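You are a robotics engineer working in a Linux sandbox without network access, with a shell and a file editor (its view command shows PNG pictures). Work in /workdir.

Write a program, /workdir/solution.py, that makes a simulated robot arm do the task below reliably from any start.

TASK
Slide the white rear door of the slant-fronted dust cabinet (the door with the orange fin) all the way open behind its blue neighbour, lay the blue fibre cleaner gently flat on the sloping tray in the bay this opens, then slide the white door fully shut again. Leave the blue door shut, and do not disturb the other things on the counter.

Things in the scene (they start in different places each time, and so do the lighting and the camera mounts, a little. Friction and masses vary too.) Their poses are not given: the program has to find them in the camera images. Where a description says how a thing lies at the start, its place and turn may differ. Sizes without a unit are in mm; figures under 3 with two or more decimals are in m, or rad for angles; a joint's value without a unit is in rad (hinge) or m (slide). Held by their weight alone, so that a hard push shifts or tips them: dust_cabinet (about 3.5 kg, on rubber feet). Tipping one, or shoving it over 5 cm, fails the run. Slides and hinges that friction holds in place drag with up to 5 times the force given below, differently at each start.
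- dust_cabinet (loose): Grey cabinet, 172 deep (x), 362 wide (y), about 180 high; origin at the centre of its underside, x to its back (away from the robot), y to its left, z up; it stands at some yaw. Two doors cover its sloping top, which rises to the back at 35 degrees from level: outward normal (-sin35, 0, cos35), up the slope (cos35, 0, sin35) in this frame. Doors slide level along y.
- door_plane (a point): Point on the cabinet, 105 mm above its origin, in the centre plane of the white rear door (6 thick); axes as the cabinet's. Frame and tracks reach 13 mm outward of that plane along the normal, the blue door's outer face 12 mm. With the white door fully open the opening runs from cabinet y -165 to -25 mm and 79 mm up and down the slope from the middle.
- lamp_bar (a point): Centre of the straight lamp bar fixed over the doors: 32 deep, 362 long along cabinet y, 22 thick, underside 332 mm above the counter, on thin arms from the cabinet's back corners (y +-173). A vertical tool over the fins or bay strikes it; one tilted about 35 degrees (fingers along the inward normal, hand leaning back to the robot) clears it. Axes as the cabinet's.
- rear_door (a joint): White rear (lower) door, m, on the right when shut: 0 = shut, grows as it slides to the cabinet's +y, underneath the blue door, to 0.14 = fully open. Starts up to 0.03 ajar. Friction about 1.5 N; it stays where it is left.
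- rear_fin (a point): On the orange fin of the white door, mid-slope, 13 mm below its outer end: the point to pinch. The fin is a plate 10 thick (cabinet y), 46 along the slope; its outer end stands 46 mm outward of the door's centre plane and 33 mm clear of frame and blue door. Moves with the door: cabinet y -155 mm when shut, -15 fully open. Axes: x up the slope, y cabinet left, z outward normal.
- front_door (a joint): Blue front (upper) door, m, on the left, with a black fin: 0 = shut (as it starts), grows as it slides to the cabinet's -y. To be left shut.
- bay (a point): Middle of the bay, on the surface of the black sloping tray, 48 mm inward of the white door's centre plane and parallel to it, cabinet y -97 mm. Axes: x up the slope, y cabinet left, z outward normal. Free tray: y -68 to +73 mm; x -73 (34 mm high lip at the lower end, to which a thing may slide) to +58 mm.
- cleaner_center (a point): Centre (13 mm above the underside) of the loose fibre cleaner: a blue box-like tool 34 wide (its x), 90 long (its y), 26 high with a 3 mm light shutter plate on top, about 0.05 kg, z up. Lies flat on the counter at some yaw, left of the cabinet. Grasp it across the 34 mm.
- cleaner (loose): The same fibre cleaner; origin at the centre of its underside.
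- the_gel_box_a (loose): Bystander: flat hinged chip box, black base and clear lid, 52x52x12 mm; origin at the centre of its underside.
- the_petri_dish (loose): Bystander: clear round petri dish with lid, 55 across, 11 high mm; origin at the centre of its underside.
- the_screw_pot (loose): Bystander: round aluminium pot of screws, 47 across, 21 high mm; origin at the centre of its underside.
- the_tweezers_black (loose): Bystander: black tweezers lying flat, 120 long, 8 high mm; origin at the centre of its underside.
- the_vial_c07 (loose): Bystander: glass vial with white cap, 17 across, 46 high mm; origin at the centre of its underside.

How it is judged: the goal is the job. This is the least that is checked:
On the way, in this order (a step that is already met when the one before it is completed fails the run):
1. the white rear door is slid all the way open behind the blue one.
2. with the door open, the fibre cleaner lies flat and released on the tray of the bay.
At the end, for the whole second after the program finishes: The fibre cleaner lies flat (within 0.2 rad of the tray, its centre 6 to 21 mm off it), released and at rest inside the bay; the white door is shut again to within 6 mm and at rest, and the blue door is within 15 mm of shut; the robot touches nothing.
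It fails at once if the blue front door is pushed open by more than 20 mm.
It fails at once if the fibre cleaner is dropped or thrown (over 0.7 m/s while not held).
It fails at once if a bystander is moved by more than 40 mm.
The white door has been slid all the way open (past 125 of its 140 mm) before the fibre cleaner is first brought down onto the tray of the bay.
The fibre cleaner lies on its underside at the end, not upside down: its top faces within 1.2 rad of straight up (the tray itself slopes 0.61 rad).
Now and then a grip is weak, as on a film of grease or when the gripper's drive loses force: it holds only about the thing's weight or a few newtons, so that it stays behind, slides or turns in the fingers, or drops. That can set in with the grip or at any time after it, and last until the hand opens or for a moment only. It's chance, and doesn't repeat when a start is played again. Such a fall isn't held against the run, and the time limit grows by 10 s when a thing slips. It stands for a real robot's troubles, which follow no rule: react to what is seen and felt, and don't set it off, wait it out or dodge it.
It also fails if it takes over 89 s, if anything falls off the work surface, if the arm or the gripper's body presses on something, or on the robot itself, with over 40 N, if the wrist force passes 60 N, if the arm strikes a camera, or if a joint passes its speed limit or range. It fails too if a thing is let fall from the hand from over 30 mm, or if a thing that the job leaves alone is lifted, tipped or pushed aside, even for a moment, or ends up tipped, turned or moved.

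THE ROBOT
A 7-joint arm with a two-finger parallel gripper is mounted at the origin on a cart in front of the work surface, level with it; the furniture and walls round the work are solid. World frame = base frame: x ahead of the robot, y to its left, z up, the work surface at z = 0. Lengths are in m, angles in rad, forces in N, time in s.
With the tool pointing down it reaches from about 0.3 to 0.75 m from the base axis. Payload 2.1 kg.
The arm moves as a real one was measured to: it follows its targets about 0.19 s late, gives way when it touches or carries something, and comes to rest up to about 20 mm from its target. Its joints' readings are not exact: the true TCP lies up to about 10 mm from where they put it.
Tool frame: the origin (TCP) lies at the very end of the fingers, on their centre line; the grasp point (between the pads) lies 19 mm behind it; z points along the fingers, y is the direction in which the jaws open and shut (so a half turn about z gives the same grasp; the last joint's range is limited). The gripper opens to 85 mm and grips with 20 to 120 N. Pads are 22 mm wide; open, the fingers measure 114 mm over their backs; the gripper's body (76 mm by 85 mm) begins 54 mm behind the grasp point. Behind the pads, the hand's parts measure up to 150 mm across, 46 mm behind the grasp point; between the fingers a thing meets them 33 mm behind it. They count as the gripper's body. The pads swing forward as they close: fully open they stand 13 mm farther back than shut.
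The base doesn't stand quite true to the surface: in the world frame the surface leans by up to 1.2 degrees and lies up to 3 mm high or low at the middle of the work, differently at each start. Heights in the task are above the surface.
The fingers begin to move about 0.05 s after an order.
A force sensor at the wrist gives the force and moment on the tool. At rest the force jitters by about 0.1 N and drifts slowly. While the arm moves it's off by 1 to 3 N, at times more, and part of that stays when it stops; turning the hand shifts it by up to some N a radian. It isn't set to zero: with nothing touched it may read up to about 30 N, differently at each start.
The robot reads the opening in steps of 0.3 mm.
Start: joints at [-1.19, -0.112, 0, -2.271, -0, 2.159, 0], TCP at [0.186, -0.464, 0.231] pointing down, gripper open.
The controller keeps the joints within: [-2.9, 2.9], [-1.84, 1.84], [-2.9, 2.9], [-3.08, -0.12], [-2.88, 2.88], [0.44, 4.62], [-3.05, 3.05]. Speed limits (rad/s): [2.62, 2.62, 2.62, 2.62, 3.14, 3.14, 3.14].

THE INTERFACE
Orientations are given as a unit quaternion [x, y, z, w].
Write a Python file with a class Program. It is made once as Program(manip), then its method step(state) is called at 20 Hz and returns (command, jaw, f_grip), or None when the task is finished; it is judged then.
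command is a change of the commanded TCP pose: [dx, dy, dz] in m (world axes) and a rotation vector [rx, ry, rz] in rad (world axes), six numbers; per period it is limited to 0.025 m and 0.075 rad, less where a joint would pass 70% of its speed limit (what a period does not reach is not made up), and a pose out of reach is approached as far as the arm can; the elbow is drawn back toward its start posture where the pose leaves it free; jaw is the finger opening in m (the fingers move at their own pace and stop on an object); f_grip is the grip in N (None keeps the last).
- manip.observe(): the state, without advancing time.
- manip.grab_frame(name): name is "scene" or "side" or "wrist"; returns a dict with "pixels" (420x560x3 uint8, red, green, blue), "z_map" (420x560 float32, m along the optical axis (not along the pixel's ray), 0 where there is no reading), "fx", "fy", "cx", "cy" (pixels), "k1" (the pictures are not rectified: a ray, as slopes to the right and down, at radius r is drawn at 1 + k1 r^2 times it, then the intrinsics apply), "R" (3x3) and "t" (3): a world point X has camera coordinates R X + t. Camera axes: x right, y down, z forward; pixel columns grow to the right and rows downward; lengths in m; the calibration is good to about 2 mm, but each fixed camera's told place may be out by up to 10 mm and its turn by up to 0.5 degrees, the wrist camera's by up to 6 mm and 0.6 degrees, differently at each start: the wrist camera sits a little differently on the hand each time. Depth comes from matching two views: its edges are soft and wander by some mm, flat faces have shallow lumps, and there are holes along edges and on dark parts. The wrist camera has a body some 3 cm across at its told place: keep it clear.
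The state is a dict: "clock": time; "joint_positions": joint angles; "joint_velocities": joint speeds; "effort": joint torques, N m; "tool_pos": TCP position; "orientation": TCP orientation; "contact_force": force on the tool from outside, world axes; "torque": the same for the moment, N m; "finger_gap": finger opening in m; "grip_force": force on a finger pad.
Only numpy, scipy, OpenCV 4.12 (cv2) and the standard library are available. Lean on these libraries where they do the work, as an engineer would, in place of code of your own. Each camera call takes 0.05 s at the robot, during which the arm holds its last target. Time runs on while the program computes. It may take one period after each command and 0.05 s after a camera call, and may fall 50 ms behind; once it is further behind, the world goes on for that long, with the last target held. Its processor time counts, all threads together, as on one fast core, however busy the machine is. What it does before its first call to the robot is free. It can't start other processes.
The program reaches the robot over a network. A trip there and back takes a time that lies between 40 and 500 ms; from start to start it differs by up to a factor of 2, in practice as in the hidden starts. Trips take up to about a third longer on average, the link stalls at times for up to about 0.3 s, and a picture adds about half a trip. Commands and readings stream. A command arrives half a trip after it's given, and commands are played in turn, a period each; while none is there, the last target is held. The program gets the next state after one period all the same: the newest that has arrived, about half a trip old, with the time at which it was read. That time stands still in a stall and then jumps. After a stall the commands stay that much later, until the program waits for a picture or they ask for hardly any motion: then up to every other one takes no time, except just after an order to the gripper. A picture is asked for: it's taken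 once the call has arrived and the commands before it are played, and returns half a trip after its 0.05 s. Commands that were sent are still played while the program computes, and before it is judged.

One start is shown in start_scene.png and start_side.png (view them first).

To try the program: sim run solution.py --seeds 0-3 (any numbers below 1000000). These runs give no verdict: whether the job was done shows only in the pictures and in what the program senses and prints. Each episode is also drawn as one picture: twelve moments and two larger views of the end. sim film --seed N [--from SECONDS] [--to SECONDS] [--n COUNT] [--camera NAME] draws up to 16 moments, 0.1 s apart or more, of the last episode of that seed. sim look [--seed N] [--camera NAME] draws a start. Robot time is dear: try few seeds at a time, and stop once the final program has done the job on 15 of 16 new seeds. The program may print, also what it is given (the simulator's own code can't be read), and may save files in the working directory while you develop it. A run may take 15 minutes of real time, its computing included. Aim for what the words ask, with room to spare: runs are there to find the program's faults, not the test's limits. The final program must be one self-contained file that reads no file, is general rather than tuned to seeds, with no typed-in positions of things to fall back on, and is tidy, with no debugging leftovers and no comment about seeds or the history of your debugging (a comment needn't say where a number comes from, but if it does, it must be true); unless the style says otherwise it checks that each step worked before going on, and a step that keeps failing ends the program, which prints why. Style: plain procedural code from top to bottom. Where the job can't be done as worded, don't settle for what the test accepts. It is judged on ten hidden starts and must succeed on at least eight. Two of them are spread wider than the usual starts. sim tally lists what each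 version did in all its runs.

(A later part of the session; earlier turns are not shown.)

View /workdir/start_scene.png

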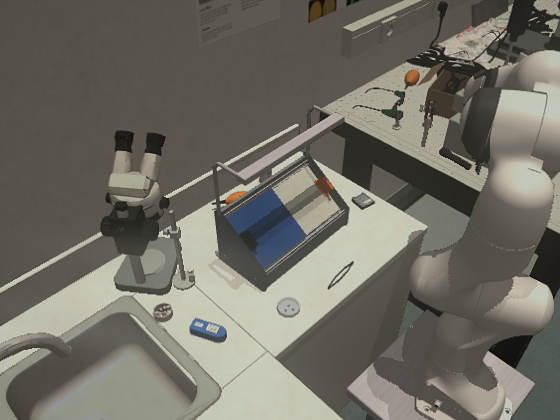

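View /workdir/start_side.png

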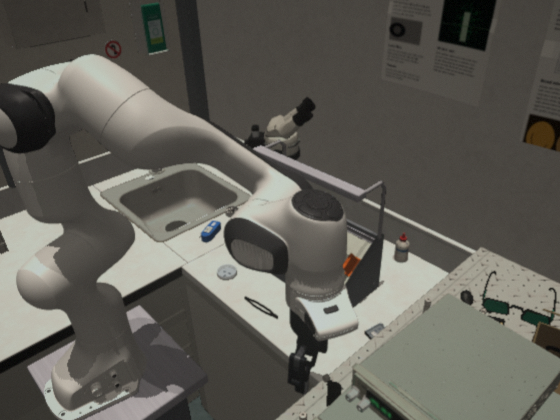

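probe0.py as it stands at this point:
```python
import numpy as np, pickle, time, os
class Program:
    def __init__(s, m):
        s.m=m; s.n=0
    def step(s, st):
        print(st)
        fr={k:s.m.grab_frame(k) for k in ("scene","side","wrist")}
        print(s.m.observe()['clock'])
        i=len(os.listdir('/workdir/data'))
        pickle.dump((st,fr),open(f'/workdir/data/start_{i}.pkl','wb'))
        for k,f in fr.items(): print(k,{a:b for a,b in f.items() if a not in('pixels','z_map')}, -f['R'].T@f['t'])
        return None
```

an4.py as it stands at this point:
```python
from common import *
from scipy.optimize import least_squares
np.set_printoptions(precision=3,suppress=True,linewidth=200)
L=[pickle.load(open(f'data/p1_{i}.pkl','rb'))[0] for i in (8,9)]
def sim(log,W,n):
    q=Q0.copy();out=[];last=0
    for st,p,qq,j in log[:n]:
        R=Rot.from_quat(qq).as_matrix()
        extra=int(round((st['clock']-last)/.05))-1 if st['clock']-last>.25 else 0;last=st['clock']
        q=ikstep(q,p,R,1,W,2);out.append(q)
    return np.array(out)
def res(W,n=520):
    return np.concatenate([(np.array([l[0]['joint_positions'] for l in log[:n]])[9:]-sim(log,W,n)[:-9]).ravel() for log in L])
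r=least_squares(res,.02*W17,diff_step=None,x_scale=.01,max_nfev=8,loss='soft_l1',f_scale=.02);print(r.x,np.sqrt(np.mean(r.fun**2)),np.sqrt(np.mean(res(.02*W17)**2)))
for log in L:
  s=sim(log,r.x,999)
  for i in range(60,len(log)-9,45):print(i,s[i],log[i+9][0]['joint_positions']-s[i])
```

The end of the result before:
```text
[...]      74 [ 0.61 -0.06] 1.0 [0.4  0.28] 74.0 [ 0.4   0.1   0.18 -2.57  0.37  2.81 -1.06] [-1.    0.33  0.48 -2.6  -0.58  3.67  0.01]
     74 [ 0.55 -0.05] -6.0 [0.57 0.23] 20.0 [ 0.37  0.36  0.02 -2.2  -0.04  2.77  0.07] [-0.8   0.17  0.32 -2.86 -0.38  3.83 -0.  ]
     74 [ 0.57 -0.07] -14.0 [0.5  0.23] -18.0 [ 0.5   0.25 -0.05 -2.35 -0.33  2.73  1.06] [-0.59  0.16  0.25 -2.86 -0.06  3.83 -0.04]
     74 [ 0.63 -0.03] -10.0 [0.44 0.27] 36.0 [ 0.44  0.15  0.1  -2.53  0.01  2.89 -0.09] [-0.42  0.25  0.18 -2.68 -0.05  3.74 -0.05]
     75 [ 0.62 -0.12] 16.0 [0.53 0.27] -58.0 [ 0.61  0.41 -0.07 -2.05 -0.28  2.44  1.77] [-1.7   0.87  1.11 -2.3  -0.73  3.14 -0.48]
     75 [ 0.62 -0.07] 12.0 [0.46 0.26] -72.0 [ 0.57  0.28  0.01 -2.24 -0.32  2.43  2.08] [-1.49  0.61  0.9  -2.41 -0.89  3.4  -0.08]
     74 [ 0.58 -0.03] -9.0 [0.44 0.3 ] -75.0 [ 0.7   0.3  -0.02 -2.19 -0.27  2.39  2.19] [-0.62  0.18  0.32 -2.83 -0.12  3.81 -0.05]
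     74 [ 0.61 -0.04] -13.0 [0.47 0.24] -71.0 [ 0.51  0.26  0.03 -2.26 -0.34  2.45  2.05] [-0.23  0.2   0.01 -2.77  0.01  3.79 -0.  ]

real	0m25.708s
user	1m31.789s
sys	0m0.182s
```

```bash
cd /workdir; cat > solution.py <<'E'
"""Open the dust cabinet's white door, lay the fibre cleaner in the bay, shut the door.

The job is a generator that yields one command per period; see job() at the end.
Poses are 4x4 matrices in the world frame.  The "cabinet" pose has its origin at
the door_plane point, x up the slope, y to the cabinet's left, z outward.
The "cleaner" pose has its origin at the centre, x along its length, z up.
"""
from collections import deque
from types import SimpleNamespace

import cv2
import numpy as np
from scipy.ndimage import uniform_filter1d
from scipy.spatial import cKDTree
from scipy.spatial.transform import Rotation

DT = 0.05
TRIES = 4

# Cabinet, in the cabinet frame.
SLOPE = np.radians(35)
DOOR_PLANE_HEIGHT = 0.105
BLUE_FACE_Z = 0.012
BLUE_EDGE_Y = -0.004
BLUE_HALF_LENGTH = 0.0815
FIN_SHUT_Y = -0.155
FIN_TOP_Z = 0.046
DOOR_TRAVEL = 0.140
TRAY_Z = -0.048
LIP_X = -0.073
BAY_Y = -0.099

# Cleaner.
HALF = np.array([0.045, 0.017, 0.013])

# The hand leans back by LEAN from the normal of whatever it works on, which
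# keeps the wrist away from the lamp bar and from its stretched-out singularity.
LEAN = np.radians(10)
LOOK_POINT = (-0.012, -0.07, 0.085)
PINCH_X, PINCH_Z = -0.004, 0.025
LANE_X, LANE_Z = -0.15, 0.075       # the way past the cabinet's front, level frame
GRASP_BELOW_CENTRE = 0.005
JAW_FIN, JAW_CLEANER, JAW_OPEN = 0.040, 0.054, 0.085
GRIP = 45.0

# Arm: modified DH rows (a, d, alpha) and spheres (link, x, y, z, radius) round its end.
DH = [(0, 0.333, 0), (0, 0, -np.pi / 2), (0, 0.316, np.pi / 2), (0.0825, 0, np.pi / 2),
      (-0.0825, 0.384, -np.pi / 2), (0, 0, np.pi / 2), (0.088, 0, np.pi / 2)]
TOOL_LENGTH = 0.2804
REST_JOINTS = np.array([-1.19, -0.112, 0, -2.271, 0, 2.159, 0])
REST_PULL = np.array([0, 1, 1, 1, 1, 1, 0]) * 0.4
JOINT_SPEED = np.array([2.62] * 4 + [3.14] * 3)
SPHERES = [(4, 0, 0.05, 0, 0.06), (4, 0, 0.085, -0.01, 0.04), (4, 0, 0.09, -0.07, 0.04),
           (4, 0, 0.05, -0.18, 0.05), (5, 0, 0, 0.009, 0.05), (5, 0.085, 0.035, 0, 0.052),
           (5, 0.085, -0.015, 0, 0.052), (6, 0, 0, 0.07, 0.05), (6, 0.035, 0.06, 0.085, 0.022),
           (6, 0.06, 0.035, 0.085, 0.022), (6, 0, 0, 0.13, 0.043), (6, 0, 0, 0.17, 0.043),
           (6, 0, 0.045, 0.205, 0.025), (6, 0, -0.045, 0.205, 0.025), (6, -0.07, -0.014, 0.137, 0.022)]

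# Pads of the fully open gripper, in the tool frame.
PAD_SIDE_X = -0.011
PAD_HEEL_Z = -0.0505


class Failure(Exception):
    """The job cannot go on."""


# ---------------------------------------------------------------- geometry

def pose(position=(0, 0, 0), rotation=np.eye(3)):
    matrix = np.eye(4)
    matrix[:3, :3], matrix[:3, 3] = rotation, position
    return matrix


def turn(axis, angle):
    return Rotation.from_euler(axis, angle).as_matrix()


def rotvec(matrix):
    return Rotation.from_matrix(matrix).as_rotvec()


def unit(vector):
    return vector / np.linalg.norm(vector)


def axes(x_hint, z):
    y = unit(np.cross(z, x_hint))
    return np.column_stack([np.cross(y, z), y, z])


def to_local(frame, points):
    return (points - frame[:3, 3]) @ frame[:3, :3]


def to_world(frame, points):
    return np.asarray(points) @ frame[:3, :3].T + frame[:3, 3]


def bearing(vector):
    return np.arctan2(vector[1], vector[0])


def shifted(tool, vector):
    return pose(tool[:3, 3] + vector, tool[:3, :3])


def hand_rotation(lean):
    """Fingers down the z axis, the hand leaning toward -x."""
    return turn("y", -lean) @ np.diag([1.0, -1.0, -1.0])


def hand_at(frame, point, lean=LEAN):
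    return frame @ pose(point, hand_rotation(lean))


def radial_hand(position, lean):
    """A hand pose that leans in the arm's own plane."""
    return pose(position, turn("z", bearing(position)) @ hand_rotation(lean))


def level_frame(cabinet):
    """The frame at the centre of the cabinet's underside, z up."""
    return cabinet @ pose(rotation=turn("y", SLOPE)) @ pose((0, 0, -DOOR_PLANE_HEIGHT))


def fit_plane(points, tolerance):
    """Centre and upward normal of the plane that most of the points lie on."""
    points = points[::max(1, len(points) // 1500)]
    a, b, c = points[np.random.default_rng(0).integers(len(points), size=(3, 80))]
    normals = np.cross(b - a, c - a)
    size = np.linalg.norm(normals, axis=1)
    a, normals = a[size > 0], normals[size > 0] / size[size > 0, None]
    close = np.abs(points @ normals.T - np.sum(a * normals, axis=1)) < tolerance
    inliers = close[:, close.sum(axis=0).argmax()]
    for _ in range(3):
        centre = points[inliers].mean(axis=0)
        normal = np.linalg.svd(points[inliers] - centre, full_matrices=False)[2][2]
        inliers = np.abs((points - centre) @ normal) < tolerance
    return centre, normal if normal[2] > 0 else -normal


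# ---------------------------------------------------------------- arm model

def link_frames(joints):
    frames, frame = [], np.eye(4)
    for (a, d, alpha), angle in zip(DH, joints):
        ca, sa, c, s = np.cos(alpha), np.sin(alpha), np.cos(angle), np.sin(angle)
        frame = frame @ np.array([[c, -s, 0, a], [s * ca, c * ca, -sa, -d * sa],
                                  [s * sa, c * sa, ca, d * ca], [0, 0, 0, 1]])
        frames.append(frame)
    return np.array(frames)


def follow(joints, goal, seconds):
    """Predict the joints after the controller has gone to a nearby pose."""
    pull = seconds * REST_PULL * (REST_JOINTS - joints)
    for _ in range(2):
        frames = link_frames(joints)
        tip = to_world(frames[-1], (0, 0, TOOL_LENGTH))
        jacobian = np.hstack([np.cross(frames[:, :3, 2], tip - frames[:, :3, 3]), frames[:, :3, 2]]).T
        error = np.r_[goal[:3, 3] - tip, rotvec(goal[:3, :3] @ frames[-1, :3, :3].T)]
        gram = jacobian @ jacobian.T + 1e-5 * np.eye(6)
        joints = joints + pull + jacobian.T @ np.linalg.solve(gram, error - jacobian @ pull)
        pull = np.zeros(7)
    return joints


def between(start, goal, swing):
    """Closely spaced poses from start to goal: straight, or swinging round the base."""
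    first, last = (bearing(start[:3, 3]), bearing(goal[:3, 3])) if swing else (0, 0)
    a, b = pose(rotation=turn("z", -first)) @ start, pose(rotation=turn("z", -last)) @ goal
    spin = rotvec(b[:3, :3] @ a[:3, :3].T)
    count = 1 + int(max(np.linalg.norm(goal[:3, 3] - start[:3, 3]) / 0.03, np.linalg.norm(spin) / 0.06))
    return [pose(rotation=turn("z", first + u * (last - first)))
            @ pose(a[:3, 3] + u * (b[:3, 3] - a[:3, 3]), Rotation.from_rotvec(u * spin).as_matrix() @ a[:3, :3])
            for u in np.arange(1, count + 1) / count]


def plan(bot, goals, speed, swing):
    """Poses through the goals, with their times and the joints expected there."""
    poses, times, joints = [bot.goal], [0.0], [bot.state["joint_positions"]]
    for goal in goals:
        for step in between(poses[-1], goal, swing):
            seconds = max(np.linalg.norm(step[:3, 3] - poses[-1][:3, 3]) / speed,
                          np.linalg.norm(rotvec(step[:3, :3] @ poses[-1][:3, :3].T)) / 1.0, 1e-3)
            joints.append(follow(joints[-1], step, seconds))
            seconds = max(seconds, np.max(np.abs(joints[-1] - joints[-2]) / (0.4 * JOINT_SPEED)))
            poses.append(step)
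            times.append(times[-1] + seconds)
    return np.array(poses), np.array(times), joints


def clearance(joints, obstacles):
    frames = link_frames(joints)
    centres = [to_world(frames[sphere[0]], sphere[1:4]) for sphere in SPHERES]
    return np.min(obstacles.query(centres)[0] - [sphere[4] for sphere in SPHERES])


# ---------------------------------------------------------------- motion

def tool_pose(state):
    return pose(state["tool_pos"], Rotation.from_quat(state["orientation"]).as_matrix())


def pose_error(goal, actual):
    return np.r_[goal[:3, 3] - actual[:3, 3], rotvec(goal[:3, :3] @ actual[:3, :3].T)]


def tick(bot, goal, trim=True):
    """Command one period toward goal, trimming out the arm's sag and friction.

    The readings are late, so they are compared with the nearest of the goals
    that were given about that long ago.
    """
    bot.goal = goal
    bot.trail.append(goal)
    if trim and bot.state["clock"] > bot.trimmed_at:
        past, actual = np.array(bot.trail)[:-6], tool_pose(bot.state)
        errors = np.hstack([past[:, :3, 3] - actual[:3, 3], rotvec(past[:, :3, :3] @ actual[:3, :3].T)])
        error = errors[np.linalg.norm(errors * [1, 1, 1, 0.2, 0.2, 0.2], axis=1).argmin()]
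        most = np.repeat([0.012, 0.05], 3)
        bot.trim = np.clip(bot.trim + 1.3 * DT * np.clip(error, -most, most), -5 * most, 5 * most)
    bot.trimmed_at = bot.state["clock"]
    target = pose(goal[:3, 3] + bot.trim[:3], Rotation.from_rotvec(bot.trim[3:]).as_matrix() @ goal[:3, :3])
    command = pose_error(target, bot.sent)
    command /= max(1, np.linalg.norm(command[:3]) / 0.024, np.linalg.norm(command[3:]) / 0.072)
    bot.sent = pose(bot.sent[:3, 3] + command[:3], Rotation.from_rotvec(command[3:]).as_matrix() @ bot.sent[:3, :3])
    yield command, bot.jaw, GRIP
    bot.forces.append(bot.state["contact_force"])


def force(bot, periods=2):
    return np.mean(list(bot.forces)[-periods:], axis=0)


def hold(bot, seconds, trim=True):
    for _ in range(round(seconds / DT)):
        yield from tick(bot, bot.goal, trim)


def halt(bot):
    """Make the place where the arm was last seen its goal."""
    bot.goal = pose(bot.state["tool_pos"], bot.goal[:3, :3])
    bot.trail.extend([bot.goal] * bot.trail.maxlen)
    yield from hold(bot, 0.4, trim=False)


def move(bot, *goals, speed=0.25, swing=False, within=0.004, max_force=20.0, abort=lambda: False):
    """Go through the goals and settle at the last; False if a knock or abort() cut that short."""
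    poses, times, _ = plan(bot, goals, speed, swing)
    blend = 9 if speed > 0.1 else 5
    clock = np.arange(-(blend // 2), times[-1] / DT + blend // 2 + 1) * DT
    path = np.column_stack([np.interp(clock, times, entry) for entry in poses.reshape(-1, 16).T])
    path = uniform_filter1d(path, blend, axis=0, mode="nearest").reshape(-1, 4, 4)[1:]
    path[:, :3, :3] = Rotation.from_matrix(path[:, :3, :3]).as_matrix()
    zero = force(bot, 5)
    for count, goal in enumerate([*path, *[goals[-1]] * 45]):
        yield from tick(bot, goal)
        if np.linalg.norm(force(bot) - zero) > max_force or abort():
            yield from halt(bot)
            return False
        error = pose_error(goal, tool_pose(bot.state))
        if (count >= len(path) + 3 and np.linalg.norm(error[:3]) < within
                and np.linalg.norm(error[3:]) < 0.015 + 3 * within):
            break
    return True


def travel(bot, *goals, **options):
    """A move through free space, where any knock ends the job."""
    if not (yield from move(bot, *goals, **options)):
        raise Failure("the arm ran into something")


def push(bot, direction, distance, speed, newtons, zero):
    """Creep along direction until the tool is resisted; False if it never is."""
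    start = bot.goal
    for along in np.arange(speed * DT, distance, speed * DT).tolist() + [distance] * 8:
        yield from tick(bot, shifted(start, along * direction), trim=False)
        if (zero - force(bot)) @ direction > newtons:
            bot.goal = shifted(bot.goal, -min(along, 0.3 * speed) * direction)
            return True
    return False


def set_jaw(bot, opening):
    """Order the fingers and wait until they have stopped."""
    bot.jaw = opening
    gaps, start = [], bot.state["finger_gap"]
    for _ in range(30):
        yield from tick(bot, bot.goal, trim=False)
        if bot.state["clock"] > bot.trimmed_at:
            gaps.append(bot.state["finger_gap"])
        if len(gaps) > 3 and abs(gaps[-1] - start) > 0.003 and np.ptp(gaps[-3:]) < 0.0005:
            break
    return bot.state["finger_gap"]


# ---------------------------------------------------------------- vision

def look(bot, name):
    """Take a picture and turn it into world points and colour masks."""
    frame = bot.manip.grab_frame(name)
    bot.state = bot.manip.observe()
    depth = frame["z_map"]
    if name not in bot.rays:
        rows, columns = np.indices(depth.shape)
        drawn = np.dstack([(columns - frame["cx"]) / frame["fx"], (rows - frame["cy"]) / frame["fy"]])
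        slopes = drawn
        for _ in range(4):
            slopes = drawn / (1 + frame["k1"] * np.sum(slopes ** 2, axis=2, keepdims=True))
        bot.rays[name] = np.dstack([slopes, np.ones(depth.shape)])
    camera = pose(-frame["R"].T @ frame["t"], frame["R"].T)
    tool = None
    if name == "wrist":
        if bot.mount is None:
            bot.mount = np.linalg.inv(tool_pose(bot.state)) @ camera
        tool = camera @ np.linalg.inv(bot.mount)
        camera = shifted(camera, tool[:3, :3] @ bot.mount_error)
    rays = bot.rays[name] @ camera[:3, :3].T
    hsv = cv2.cvtColor(frame["pixels"], cv2.COLOR_RGB2HSV)
    return SimpleNamespace(camera=camera, tool=tool, rays=rays, valid=depth > 0,
                           points=camera[:3, 3] + rays * depth[..., None],
                           blue=cv2.inRange(hsv, (98, 115, 28), (122, 255, 255)) > 0,
                           orange=cv2.inRange(hsv, (3, 150, 45), (22, 255, 255)) > 0)


def on_plane(view, mask, centre, normal):
    """Where the rays of the masked pixels meet a plane: sharper than depth at edges."""
    rays, eye = view.rays[mask], view.camera[:3, 3]
    return eye + rays * ((centre - eye) @ normal / (rays @ normal))[:, None]


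def morph(mask, operation, size):
    return cv2.morphologyEx(mask.astype(np.uint8), operation, np.ones((size, size), np.uint8)) > 0


def largest_patch(mask, join):
    """The largest part of the mask that hangs together, bridging gaps of join pixels."""
    count, labels = cv2.connectedComponents(morph(mask, cv2.MORPH_DILATE, join).astype(np.uint8))
    return mask & (labels == np.bincount(labels[mask], minlength=count).argmax())


def calibrate_wrist_camera(bot):
    """Correct the camera's told place by where it sees the open pads."""
    view = look(bot, "wrist")
    x, y, z = to_local(view.tool, view.points[view.valid]).T
    pads = (z > -0.044) & (z < -0.022) & (np.abs(x) < 0.02) & (np.abs(np.abs(y) - 0.046) < 0.014)
    if min(np.sum(pads & (y > 0)), np.sum(pads & (y < 0))) < 200:
        raise Failure("the wrist camera does not see the fingers")
    side = np.percentile(x[pads], 12)
    faces = pads & (x > side + 0.003) & (x < side + 0.014)
    left, right = np.percentile(y[faces & (y > 0)], 35), np.percentile(y[faces & (y < 0)], 65)
    behind_face = np.maximum(y - left, right - y)
    heels = ((np.abs(z - PAD_HEEL_Z) < 0.009) & (np.abs(x - side - 0.005) < 0.003)
             & (behind_face > 0.0012) & (behind_face < 0.004))
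    heel = np.percentile(z[heels], 35) if heels.sum() > 20 else PAD_HEEL_Z
    bot.mount_error = np.array([PAD_SIDE_X - side, -(left + right) / 2, PAD_HEEL_Z - heel])


def within_reach(view):
    radius, height = np.hypot(view.points[..., 0], view.points[..., 1]), view.points[..., 2]
    return view.valid & (view.points[..., 0] > 0.2) & (radius < 0.9) & (height > -0.03) & (height < 0.25)


def spot_cabinet(view):
    """Rough cabinet pose from the blue door in a fixed camera's picture."""
    points = view.points[largest_patch(view.blue & within_reach(view), 5)]
    if len(points) < 600:
        raise Failure("the cabinet's blue door is not in sight")
    yaw = bearing(-fit_plane(points, 0.005)[1])
    rotation = turn("z", yaw) @ turn("y", -SLOPE)
    x, y, z = (points @ rotation).T
    origin = np.percentile(x, [2, 98]).mean(), np.percentile(y, 1) - BLUE_EDGE_Y, np.median(z) - BLUE_FACE_Z
    return pose(rotation @ origin, rotation)


def map_obstacles(view, cabinet):
    """What stands tall round the work: seen points, and the lamp bar by its known place."""
    points = view.points[morph(view.valid, cv2.MORPH_ERODE, 3)]
    points = points[(points[:, 2] > 0.06) & (points[:, 2] < 0.6) & (points[:, 0] > 0.3) & (points[:, 0] < 1)
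                    & (points[:, 1] > cabinet[1, 3] - 0.2)]
    lamp = np.mgrid[-0.046:-0.014:3j, -0.181:0.181:37j, 0.332:0.354:2j].reshape(3, -1).T
    return cKDTree(np.vstack([points, to_world(level_frame(cabinet), lamp)]))


def measure_cabinet(view, cabinet):
    """Refine the cabinet pose from the blue door's face, right edge and lower edge."""
    x, y, z = np.moveaxis(to_local(cabinet, view.points), 2, 0)
    door = view.blue & view.valid & (np.abs(x) < 0.12) & (y > -0.05) & (np.abs(z - BLUE_FACE_Z) < 0.025)
    door = largest_patch(door, 5)
    if door.sum() < 1000:
        raise Failure("the wrist camera does not see the blue door")
    wide = np.ptp(y[door]) > 0.05
    inner = view.points[door & morph(view.blue, cv2.MORPH_ERODE, 11)]
    centre, normal = fit_plane(inner, 0.002)
    rotation = axes(cabinet[:3, 0], normal) if wide else cabinet[:3, :3]
    face = door & (np.abs((view.points - centre) @ rotation[:, 2]) < 0.008)
    outline = view.blue & morph(face, cv2.MORPH_DILATE, 7)
    flat = (on_plane(view, outline, centre, rotation[:, 2]) - centre) @ rotation
    if wide:
        rows = flat[:, 0].min() + np.arange(0.01, 0.1, 0.005)
        edge = [flat[np.abs(flat[:, 0] - row) < 0.001, 1].min(initial=1) for row in rows]
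        skew = turn("z", np.arctan(np.median(np.subtract(edge[9:], edge[:9]) / (rows[9:] - rows[:9]))))
        rotation, flat = rotation @ skew, flat @ skew
    corner = np.percentile(flat[:, 0], 0.2), np.percentile(flat[:, 1], 0.5), 0
    return pose(centre + rotation @ np.subtract(corner, (-BLUE_HALF_LENGTH, BLUE_EDGE_Y, BLUE_FACE_Z)), rotation)


def measure_door(view, cabinet):
    """How far the white door is open, by the outer end of its fin."""
    x, y, z = to_local(cabinet, view.points[view.orange & view.valid]).T
    top = (np.abs(x) < 0.03) & (np.abs(z - FIN_TOP_Z) < 0.004) & (y > -0.18) & (y < 0.01)
    if top.sum() < 60:
        raise Failure("the wrist camera does not see the orange fin")
    return np.percentile(y[top], [5, 95]).mean() - FIN_SHUT_Y


def cleaner_pixels(view, cabinet, margin):
    """The largest blue patch that is not the blue door."""
    x, y, z = np.moveaxis(to_local(cabinet, view.points), 2, 0)
    door = ((np.abs(x) < BLUE_HALF_LENGTH + 2 * margin) & (y > BLUE_EDGE_Y - margin) & (y < 0.181 + margin)
            & (z < BLUE_FACE_Z + margin) & (z > -0.04))
    return largest_patch(morph(view.blue, cv2.MORPH_OPEN, 2) & within_reach(view) & ~door, 7)


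def spot_cleaner(view, cabinet):
    """Rough cleaner pose from a fixed camera's picture, or None."""
    points = view.points[cleaner_pixels(view, cabinet, 0.022)]
    if len(points) < 60:
        return None
    centre = points.mean(axis=0)
    _, spread, directions = np.linalg.svd(points - centre, full_matrices=False)
    if not 0.015 < spread[0] / np.sqrt(len(points)) < 0.045:
        return None
    up = level_frame(cabinet)[:3, 2]
    return pose(centre - 0.008 * up, axes(directions[0], up))


def measure_cleaner(view, cabinet):
    """The cleaner's pose from its upper face in a wrist picture, or None.

    Its x axis is the one nearer the tool's.  The hand may hide the far end, so
    a short outline is measured from the near end.
    """
    patch = cleaner_pixels(view, cabinet, 0.009)
    if patch.sum() < 800:
        return None
    centre, normal = fit_plane(view.points[patch], 0.0012)
    face = patch & (np.abs((view.points - centre) @ normal) < 0.004)
    rotation = axes(view.tool[:3, 0], normal)
    flat = (on_plane(view, face, centre, normal) - centre) @ rotation
    corners = cv2.boxPoints(cv2.minAreaRect(flat[:, :2].astype(np.float32)))
    long_side = max(corners[1] - corners[0], corners[2] - corners[1], key=np.linalg.norm)
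    skew = turn("z", bearing(long_side if long_side[0] > 0 else -long_side))
    low, high = np.percentile(flat @ skew, [0.1, 99.9], axis=0)
    length, width, _ = high - low
    if not (0.05 < length < 0.1 and 0.018 < width < 0.042):
        return None
    middle = low[0] + max(length / 2, HALF[0] - 0.002), (low[1] + high[1]) / 2, -HALF[2]
    return pose(centre + rotation @ skew @ middle, rotation @ skew)


def lies_in_bay(cleaner, cabinet):
    x, y, z = to_local(cabinet, cleaner[:3, 3])
    return (cleaner[:3, 2] @ cabinet[:3, 2] > np.cos(0.12) and abs(z - TRAY_Z - HALF[2]) < 0.005
            and abs(x) < 0.062 and abs(y - BAY_Y) < 0.055)


# ---------------------------------------------------------------- the steps

def note(bot, text):
    print(f"{bot.state['clock']:5.1f} s  {text}")


def inspect_cabinet(bot, cabinet):
    """From nearby, go to the look pose; returns the picture, the cabinet pose and the door's opening."""
    yield from travel(bot, hand_at(cabinet, LOOK_POINT), within=0.012)
    view = look(bot, "wrist")
    cabinet = measure_cabinet(view, cabinet)
    return view, cabinet, measure_door(view, cabinet)


def pull_fin(bot, cabinet, door, goal):
    """Pinch the fin, slide it to the end stop at goal, let go and back off."""
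    def at(opening, height):
        return hand_at(cabinet, (PINCH_X, FIN_SHUT_Y + opening, height))

    def lost_fin():
        return not 0.005 < bot.state["finger_gap"] < 0.02

    clear = FIN_TOP_Z + 0.02
    way = np.sign(goal - DOOR_TRAVEL / 2)
    direction = way * cabinet[:3, 1]
    bot.jaw = JAW_FIN
    yield from travel(bot, at(door, clear), speed=0.15, within=0.005)
    if (yield from move(bot, at(door, PINCH_Z), speed=0.06, within=0.003, max_force=7)):
        zero = force(bot, 4)
        yield from set_jaw(bot, 0.0)
        short = goal - way * min(0.006, abs(goal - door))
        if not lost_fin() and (yield from move(bot, at(short, PINCH_Z), speed=0.06, within=0.008,
                                               max_force=18, abort=lost_fin)):
            drag = np.clip((zero - force(bot, 6)) @ direction, 2, 8)
            yield from push(bot, direction, 0.035, 0.015, drag + 4, zero)
            yield from hold(bot, 0.2, trim=False)
            bot.goal = shifted(bot.goal, direction * (direction @ (bot.state["tool_pos"] - bot.goal[:3, 3])))
            yield from hold(bot, 0.2, trim=False)
        yield from set_jaw(bot, JAW_FIN)
    y = to_local(cabinet, bot.state["tool_pos"])[1]
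    yield from travel(bot, hand_at(cabinet, (PINCH_X, y, clear)), speed=0.1, within=0.015, max_force=30)


def slide_door(bot, cabinet, door, goal, tolerance):
    """Slide the white door until the camera sees it at goal; returns the cabinet pose."""
    for _ in range(TRIES):
        yield from pull_fin(bot, cabinet, door, goal)
        _, cabinet, door = yield from inspect_cabinet(bot, cabinet)
        note(bot, f"white door at {door * 1000:.1f} mm")
        if abs(door - goal) < tolerance:
            return cabinet
    raise Failure(f"the white door will not slide to {goal * 1000:.0f} mm")


def lane_pose(cabinet, y):
    return radial_hand(to_world(level_frame(cabinet), (LANE_X, y, LANE_Z)), LEAN)


def lane_beside(cabinet, point):
    return lane_pose(cabinet, min(to_local(level_frame(cabinet), point)[1], 0.26))


def gate_pose(cabinet):
    """Where the hand passes between the lane and the doors."""
    return radial_hand(to_world(cabinet, (-0.03, BAY_Y + 0.01, 0.065)), SLOPE + LEAN)


def grasp_pose(cleaner, along=0.0, above=0.0):
    return hand_at(cleaner, (along, 0, -GRASP_BELOW_CENTRE)) @ pose((0, 0, -above))


def best_way_round(bot, cleaner, route, obstacles):
    """Of the two ways to take the cleaner, the one that leaves the arm more room."""
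    def score(candidate):
        joints = plan(bot, [*route, grasp_pose(candidate, above=0.08), grasp_pose(candidate)], 0.25, True)[2]
        room = min(clearance(q, obstacles) for q in joints[-4:])
        twist = abs(joints[-1][6])
        return min(room, 0.05) - 0.005 * twist - (twist > 2.6)

    return max(cleaner, cleaner @ pose(rotation=turn("z", np.pi)), key=score)


def free_place_to_grasp(view, cleaner):
    """The place along the cleaner, nearest its middle, where the fingers come down on nothing."""
    hand = view.valid & (to_local(view.tool, view.points)[..., 2] < 0.01)
    x, y, z = to_local(cleaner, view.points[view.valid & ~morph(hand, cv2.MORPH_DILATE, 21)]).T
    beside = (np.abs(y) > HALF[1] + 0.007) & (np.abs(y) < JAW_CLEANER / 2 + 0.019) & (z > -0.007) & (z < 0.04)
    return min((0, -0.01, 0.01, -0.02, 0.02), key=lambda along: np.sum(np.abs(x[beside] - along) < 0.018) // 25)


def grasp_cleaner(bot, cabinet, view, cleaner, lift):
    """Take the cleaner and lift it along its normal; False, with the hand empty, if it did not hold."""
    along = free_place_to_grasp(view, cleaner)
    grasp = grasp_pose(cleaner, along)
    raised = shifted(grasp, lift * cleaner[:3, 2])
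    bot.jaw = JAW_CLEANER
    yield from travel(bot, shifted(grasp, max(0.045, lift - 0.03) * cleaner[:3, 2]), speed=0.12)
    if (yield from move(bot, grasp, speed=0.05, within=0.0025, max_force=6)):
        gap = yield from set_jaw(bot, 0.0)
        if abs(gap - 2 * HALF[1]) < 0.005:
            yield from move(bot, raised, speed=0.09, within=0.012, abort=lambda: dropped(bot))
            view = look(bot, "wrist")
            held = None if dropped(bot) else measure_cleaner(view, cabinet)
            if held is not None:
                slip = pose_error(grasp_pose(held, along), view.tool)
                note(bot, f"cleaner lifted, {np.linalg.norm(slip[:3]) * 1000:.1f} mm and "
                          f"{np.linalg.norm(slip[3:]):.2f} rad from its place in the hand")
                if np.linalg.norm(slip[:3]) < 0.008 and np.linalg.norm(slip[3:]) < 0.15:
                    return True
            if not dropped(bot):
                yield from move(bot, grasp, speed=0.035, max_force=4, abort=lambda: dropped(bot))
        yield from set_jaw(bot, JAW_CLEANER)
    note(bot, "the grasp did not hold")
    yield from travel(bot, raised, speed=0.1, within=0.012, max_force=30)
    return False


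def dropped(bot):
    return bot.state["finger_gap"] < 0.022


def fetch_cleaner(bot, cabinet, cleaner, obstacles):
    """From the look pose, fetch the cleaner from the counter; False if it was lost on the way.

    Either way the hand ends up in front of the bay.
    """
    route = [gate_pose(cabinet), lane_pose(cabinet, BAY_Y + 0.01), lane_beside(cabinet, cleaner[:3, 3])]
    cleaner = best_way_round(bot, cleaner, route, obstacles)
    bot.jaw = JAW_OPEN
    holding = False
    for _ in range(TRIES):
        yield from travel(bot, *route, grasp_pose(cleaner, above=0.08), swing=True, within=0.012)
        route = []
        view = look(bot, "wrist")
        seen = measure_cleaner(view, cabinet)
        if seen is None:
            break
        cleaner = seen
        holding = yield from grasp_cleaner(bot, cabinet, view, cleaner, 0.065)
        if holding:
            break
    route = lane_beside(cabinet, cleaner[:3, 3]), lane_pose(cabinet, BAY_Y + 0.01), gate_pose(cabinet)
    yield from travel(bot, *route, over_bay(cabinet), swing=True, speed=0.2, within=0.006)
    return holding and not dropped(bot)


def over_bay(cabinet):
    return hand_at(cabinet, (LIP_X + HALF[0] + 0.008, BAY_Y, 0.05))


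def lay_cleaner(bot, cabinet):
    """From over the bay, lower the cleaner until the tray is felt, let go and back off."""
    view = look(bot, "wrist")
    cabinet = measure_cabinet(view, cabinet)
    held = measure_cleaner(view, cabinet)
    if held is None:
        held = view.tool @ np.linalg.inv(grasp_pose(np.eye(4)))
    in_hand = np.linalg.inv(view.tool) @ held

    # Lean so that the cleaner is parallel to the tray, as far as there is room to.
    lean = np.clip(np.arctan2(in_hand[2, 0], in_hand[0, 0]), LEAN - 0.06, LEAN + 0.12)
    corners = np.mgrid[-1:2:2, -1:2:2, -1:2:2].reshape(3, -1).T * HALF
    low = to_world(pose(rotation=hand_rotation(lean)) @ in_hand, corners).min(axis=0)
    x, z = LIP_X + 0.008 - low[0], TRAY_Z - low[2]
    outward = cabinet[:3, 2]

    zero = force(bot, 4)
    yield from travel(bot, hand_at(cabinet, (x, BAY_Y, z + 0.075), lean), speed=0.06)
    if (yield from move(bot, hand_at(cabinet, (x, BAY_Y, z + 0.008), lean), speed=0.05, within=0.003,
                        max_force=6, abort=lambda: dropped(bot))):
        zero = force(bot, 4)
        felt = yield from push(bot, -outward, 0.02, 0.012, 2.5, zero)
        note(bot, f"tray {'felt' if felt else 'not felt'} "
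                  f"{(to_local(cabinet, bot.state['tool_pos'])[2] - z) * 1000:.1f} mm above where it was seen")
    yield from set_jaw(bot, JAW_CLEANER)
    yield from travel(bot, hand_at(cabinet, (x, BAY_Y, 0.055), lean), speed=0.09, within=0.02, max_force=30)


def stow_cleaner(bot, cabinet, cleaner, obstacles):
    """Bring the cleaner into the bay, from wherever it lies; returns the cabinet pose and door opening."""
    for _ in range(TRIES):
        if (yield from fetch_cleaner(bot, cabinet, cleaner, obstacles)):
            yield from lay_cleaner(bot, cabinet)
        bot.jaw = JAW_OPEN
        view, cabinet, door = yield from inspect_cabinet(bot, cabinet)
        cleaner = measure_cleaner(view, cabinet)
        if cleaner is not None and lies_in_bay(cleaner, cabinet):
            note(bot, f"cleaner lies in the bay at {np.round(to_local(cabinet, cleaner[:3, 3]) * 1000, 1)} mm")
            return cabinet, door
        cleaner = find_cleaner(bot, cabinet)
    raise Failure("the cleaner could not be laid in the bay")


def find_cleaner(bot, cabinet):
    for name in ("scene", "side"):
        cleaner = spot_cleaner(look(bot, name), cabinet)
        if cleaner is not None:
            return cleaner
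    raise Failure("the cleaner is not in sight")


def job(bot):
    calibrate_wrist_camera(bot)
    scene = look(bot, "scene")
    cabinet = spot_cabinet(scene)
    obstacles = map_obstacles(scene, cabinet)
    cleaner = spot_cleaner(scene, cabinet)

    risen = shifted(bot.goal, (0, 0, 0.06))
    halfway = radial_hand(to_world(level_frame(cabinet), (-0.17, -0.17, 0.25)), LEAN)
    yield from travel(bot, risen, halfway, radial_hand(to_world(cabinet, LOOK_POINT) + (0, 0, 0.02), SLOPE + LEAN),
                      hand_at(cabinet, LOOK_POINT), swing=True, within=0.012)
    _, cabinet, door = yield from inspect_cabinet(bot, cabinet)
    note(bot, f"white door at {door * 1000:.1f} mm")

    cabinet = yield from slide_door(bot, cabinet, door, DOOR_TRAVEL, 0.005)
    if cleaner is None:
        cleaner = find_cleaner(bot, cabinet)
    cabinet, door = yield from stow_cleaner(bot, cabinet, cleaner, obstacles)
    yield from slide_door(bot, cabinet, door, 0.0, 0.003)
    note(bot, "done")


class Program:
    def __init__(self, manip):
        state = manip.observe()
        start = tool_pose(state)
        self.bot = SimpleNamespace(
            manip=manip, state=state, jaw=JAW_OPEN, goal=start, sent=start,
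            trail=deque([start] * 16, maxlen=16), trim=np.zeros(6), trimmed_at=state["clock"],
            forces=deque([state["contact_force"]], maxlen=10), rays={}, mount=None, mount_error=np.zeros(3))
        self.commands = job(self.bot)

    def step(self, state):
        self.bot.state = state
        try:
            return next(self.commands, None)
        except Failure as reason:
            note(self.bot, f"stopped: {reason}")
            return None
E
cat > off1.py <<'E'
import pickle,time,numpy as np,solution as S
np.set_printoptions(precision=1,suppress=True,linewidth=200)
class M:
    def __init__(s,st,fr): s.st=st;s.fr=fr
    def observe(s): return s.st
    def grab_frame(s,n): return s.fr[n]
def desc(T): return T[:3,3]*1e3,np.degrees(S.bearing(T[:3,0])).round(1),np.degrees(np.arccos(T[2,2])).round(1)
if __name__=='__main__':
  for i in range(8):
    st,fr=pickle.load(open(f'data/start_{i}.pkl','rb'));b=S.Program(M(st,fr)).bot
    t=time.time();S.calibrate_wrist_camera(b);v=S.look(b,'scene');c=S.spot_cabinet(v);o=S.map_obstacles(v,c);k=S.spot_cleaner(v,c)
    k2=S.spot_cleaner(S.look(b,'side'),c)
    print(i,b.mount_error*1e3,*desc(c),*desc(k),None if k2 is None else desc(k2),round(time.time()-t,2))
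  for i,j in ((8,1),(9,3)):
    st,fr=pickle.load(open(f'data/start_{j}.pkl','rb'));m=M(st,fr);b=S.Program(m).bot
    S.calibrate_wrist_camera(b);c=S.spot_cabinet(S.look(b,'scene'));print('coarse',desc(c))
    for t,n,f,s in pickle.load(open(f'data/p1_{i}.pkl','rb'))[1]:
        if n!='wrist':continue
        m.fr={'wrist':f};t0=time.time();v=S.look(b,'wrist')
        if t.startswith('cl'): print(t,*desc(S.measure_cleaner(v,c)),S.free_place_to_grasp(v,S.measure_cleaner(v,c)))
        else:
            c=S.measure_cabinet(v,c)
            try:d=S.measure_door(v,c)*1e3
            except S.Failure:d=None
            p=S.to_local(c,v.points[v.valid])*1e3;k=(abs(p[:,0])<50)&(abs(p[:,2]-12)<3)&(p[:,1]<-150)&(p[:,1]>-200)
            print(t,*desc(c),d,round(time.time()-t0,2),np.percentile(p[k,1],[2,50,95]) if k.sum() else '',np.median(p[k,2]) if k.sum() else '')
E
python3 off1.py
```

```text
0 [-3.1  2.9  3.4] [597.8 -88.7 105.7] -8.3 35.0 [467.  317.3  21.2] 116.1 0.0 (array([475.3, 306.7,   3.6]), np.float64(124.7), np.float64(0.0)) 0.72
1 [1.  1.3 4.8] [574.9 -86.4 107.7] 1.0 35.0 [492.3 264.8   9.9] 160.4 nan (array([496.6, 245.5,  -4.2]), np.float64(-116.3), np.float64(nan)) 0.39
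2 [-3.7  1.6  1. ] [588.4 -77.6  90.8] -5.2 35.0 [503.3 274.4  -0.4] -113.1 0.0 None 0.31
3 [-1.9 -3.   3.1] [618.8 -35.6  91.6] 11.7 35.0 [526.8 283.8  -4.8] 93.9 nan (array([521. , 273.9,  -3.8]), np.float64(-102.4), np.float64(nan)) 0.62
4 [ 1.4  1.1 -3.6] [629.8 -68.6 107.5] -4.0 35.0 [424.4 197.3  15.3] 147.0 0.0 (array([420.5, 171.9,  12.9]), np.float64(110.3), np.float64(0.0)) 0.34
5 [-0.   2.7  5.8] [631.2 -93.6 116.3] 5.3 35.0 [561.8 299.5  25.1] -164.8 0.0 None 0.45
6 [ 0.1 -0.8  2.6] [599.2 -38.7  97.9] -6.3 35.0 [407.5 270.9  10.6] 178.0 nan (array([407.4, 263.7,   9.4]), np.float64(174.0), np.float64(nan)) 0.35
7 [ 4.5  2.3 -1.2] [607.5 -50.3 103.9] -1.8 35.0 [471.8 267.9   9. ] -142.5 0.0 (array([449.1, 249.6,  17.4]), np.float64(-133.5), np.float64(0.0)) 0.47
coarse (array([574.9, -86.4, 107.7]), np.float64(1.0), np.float64(35.0))
far [ 577.1 -100.   107.7] 0.4 36.6 24.118106233177087 0.15 [-178.2 -169.9 -163.6] 12.815345903497523
mid [576.9 -99.7 107.1] 0.3 36.6 24.94241234248981 0.2 [-177.9 -169.6 -163.6] 12.797801965689978
jaw0.05 [ 576.8 -100.1  107.1] 0.1 36.6 25.38554009268626 0.08 [-177.8 -169.6 -163.3] 13.03128990412925
jaw0.034 [ 577.1 -100.   107.4] 0.7 36.6 25.037259426175158 0.14 [-177.7 -169.5 -163.5] 12.79860613670709
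jaw0.0 [ 577.1 -100.   107.4] 0.6 36.6 24.99991465346571 0.15 [-177.9 -169.6 -163.4] 12.842756661388105
fin [ 577.1 -102.6  106.7] 0.5 36.5 25.892041437511033 0.06 [-175.9 -168.2 -161.6] 12.540438085254847
fin2 [576.4 -97.7 107.6] 0.1 36.7 None 0.09  
cl [509.2 252.   13.8] -19.3 2.0 0
cl2 [508.1 252.4  14.2] -19.3 2.3 0
coarse (array([618.8, -35.6,  91.6]), np.float64(11.7), np.float64(35.0))
far [605.9 -41.4 107.7] 6.0 34.5 14.919253228155377 0.11 [-178.7 -170.9 -164.9] 12.567080970988673
mid [606.4 -41.3 107.8] 6.7 34.4 15.46328743586603 0.08 [-178.9 -170.8 -164.1] 12.553970562674813
jaw0.05 [606.5 -41.6 107.9] 6.8 34.4 15.737038037729606 0.07 [-178.8 -170.5 -163.9] 12.493178579709365
jaw0.034 [606.3 -41.5 107.7] 6.4 34.4 15.51455858612935 0.08 [-179.  -170.5 -163.9] 12.665911302157305
jaw0.0 [606.3 -41.5 107.7] 6.4 34.4 15.680250784431166 0.1 [-178.9 -170.5 -164.1] 12.657349865582987
fin [633.1 -39.8 125.3] 6.4 34.4 15.743685263061247 0.08 [-177.3 -170.  -163.6] 13.00112609968489
fin2 [605.8 -40.1 108.1] 6.5 34.5 None 0.08  
cl [531.3 270.4  15.2] -88.2 0.8 0
cl2 [530.9 270.9  15.7] -85.8 0.8 0
/workdir/off1.py:7: RuntimeWarning: invalid value encountered in arccos
  def desc(T): return T[:3,3]*1e3,np.degrees(S.bearing(T[:3,0])).round(1),np.degrees(np.arccos(T[2,2])).round(1)
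```

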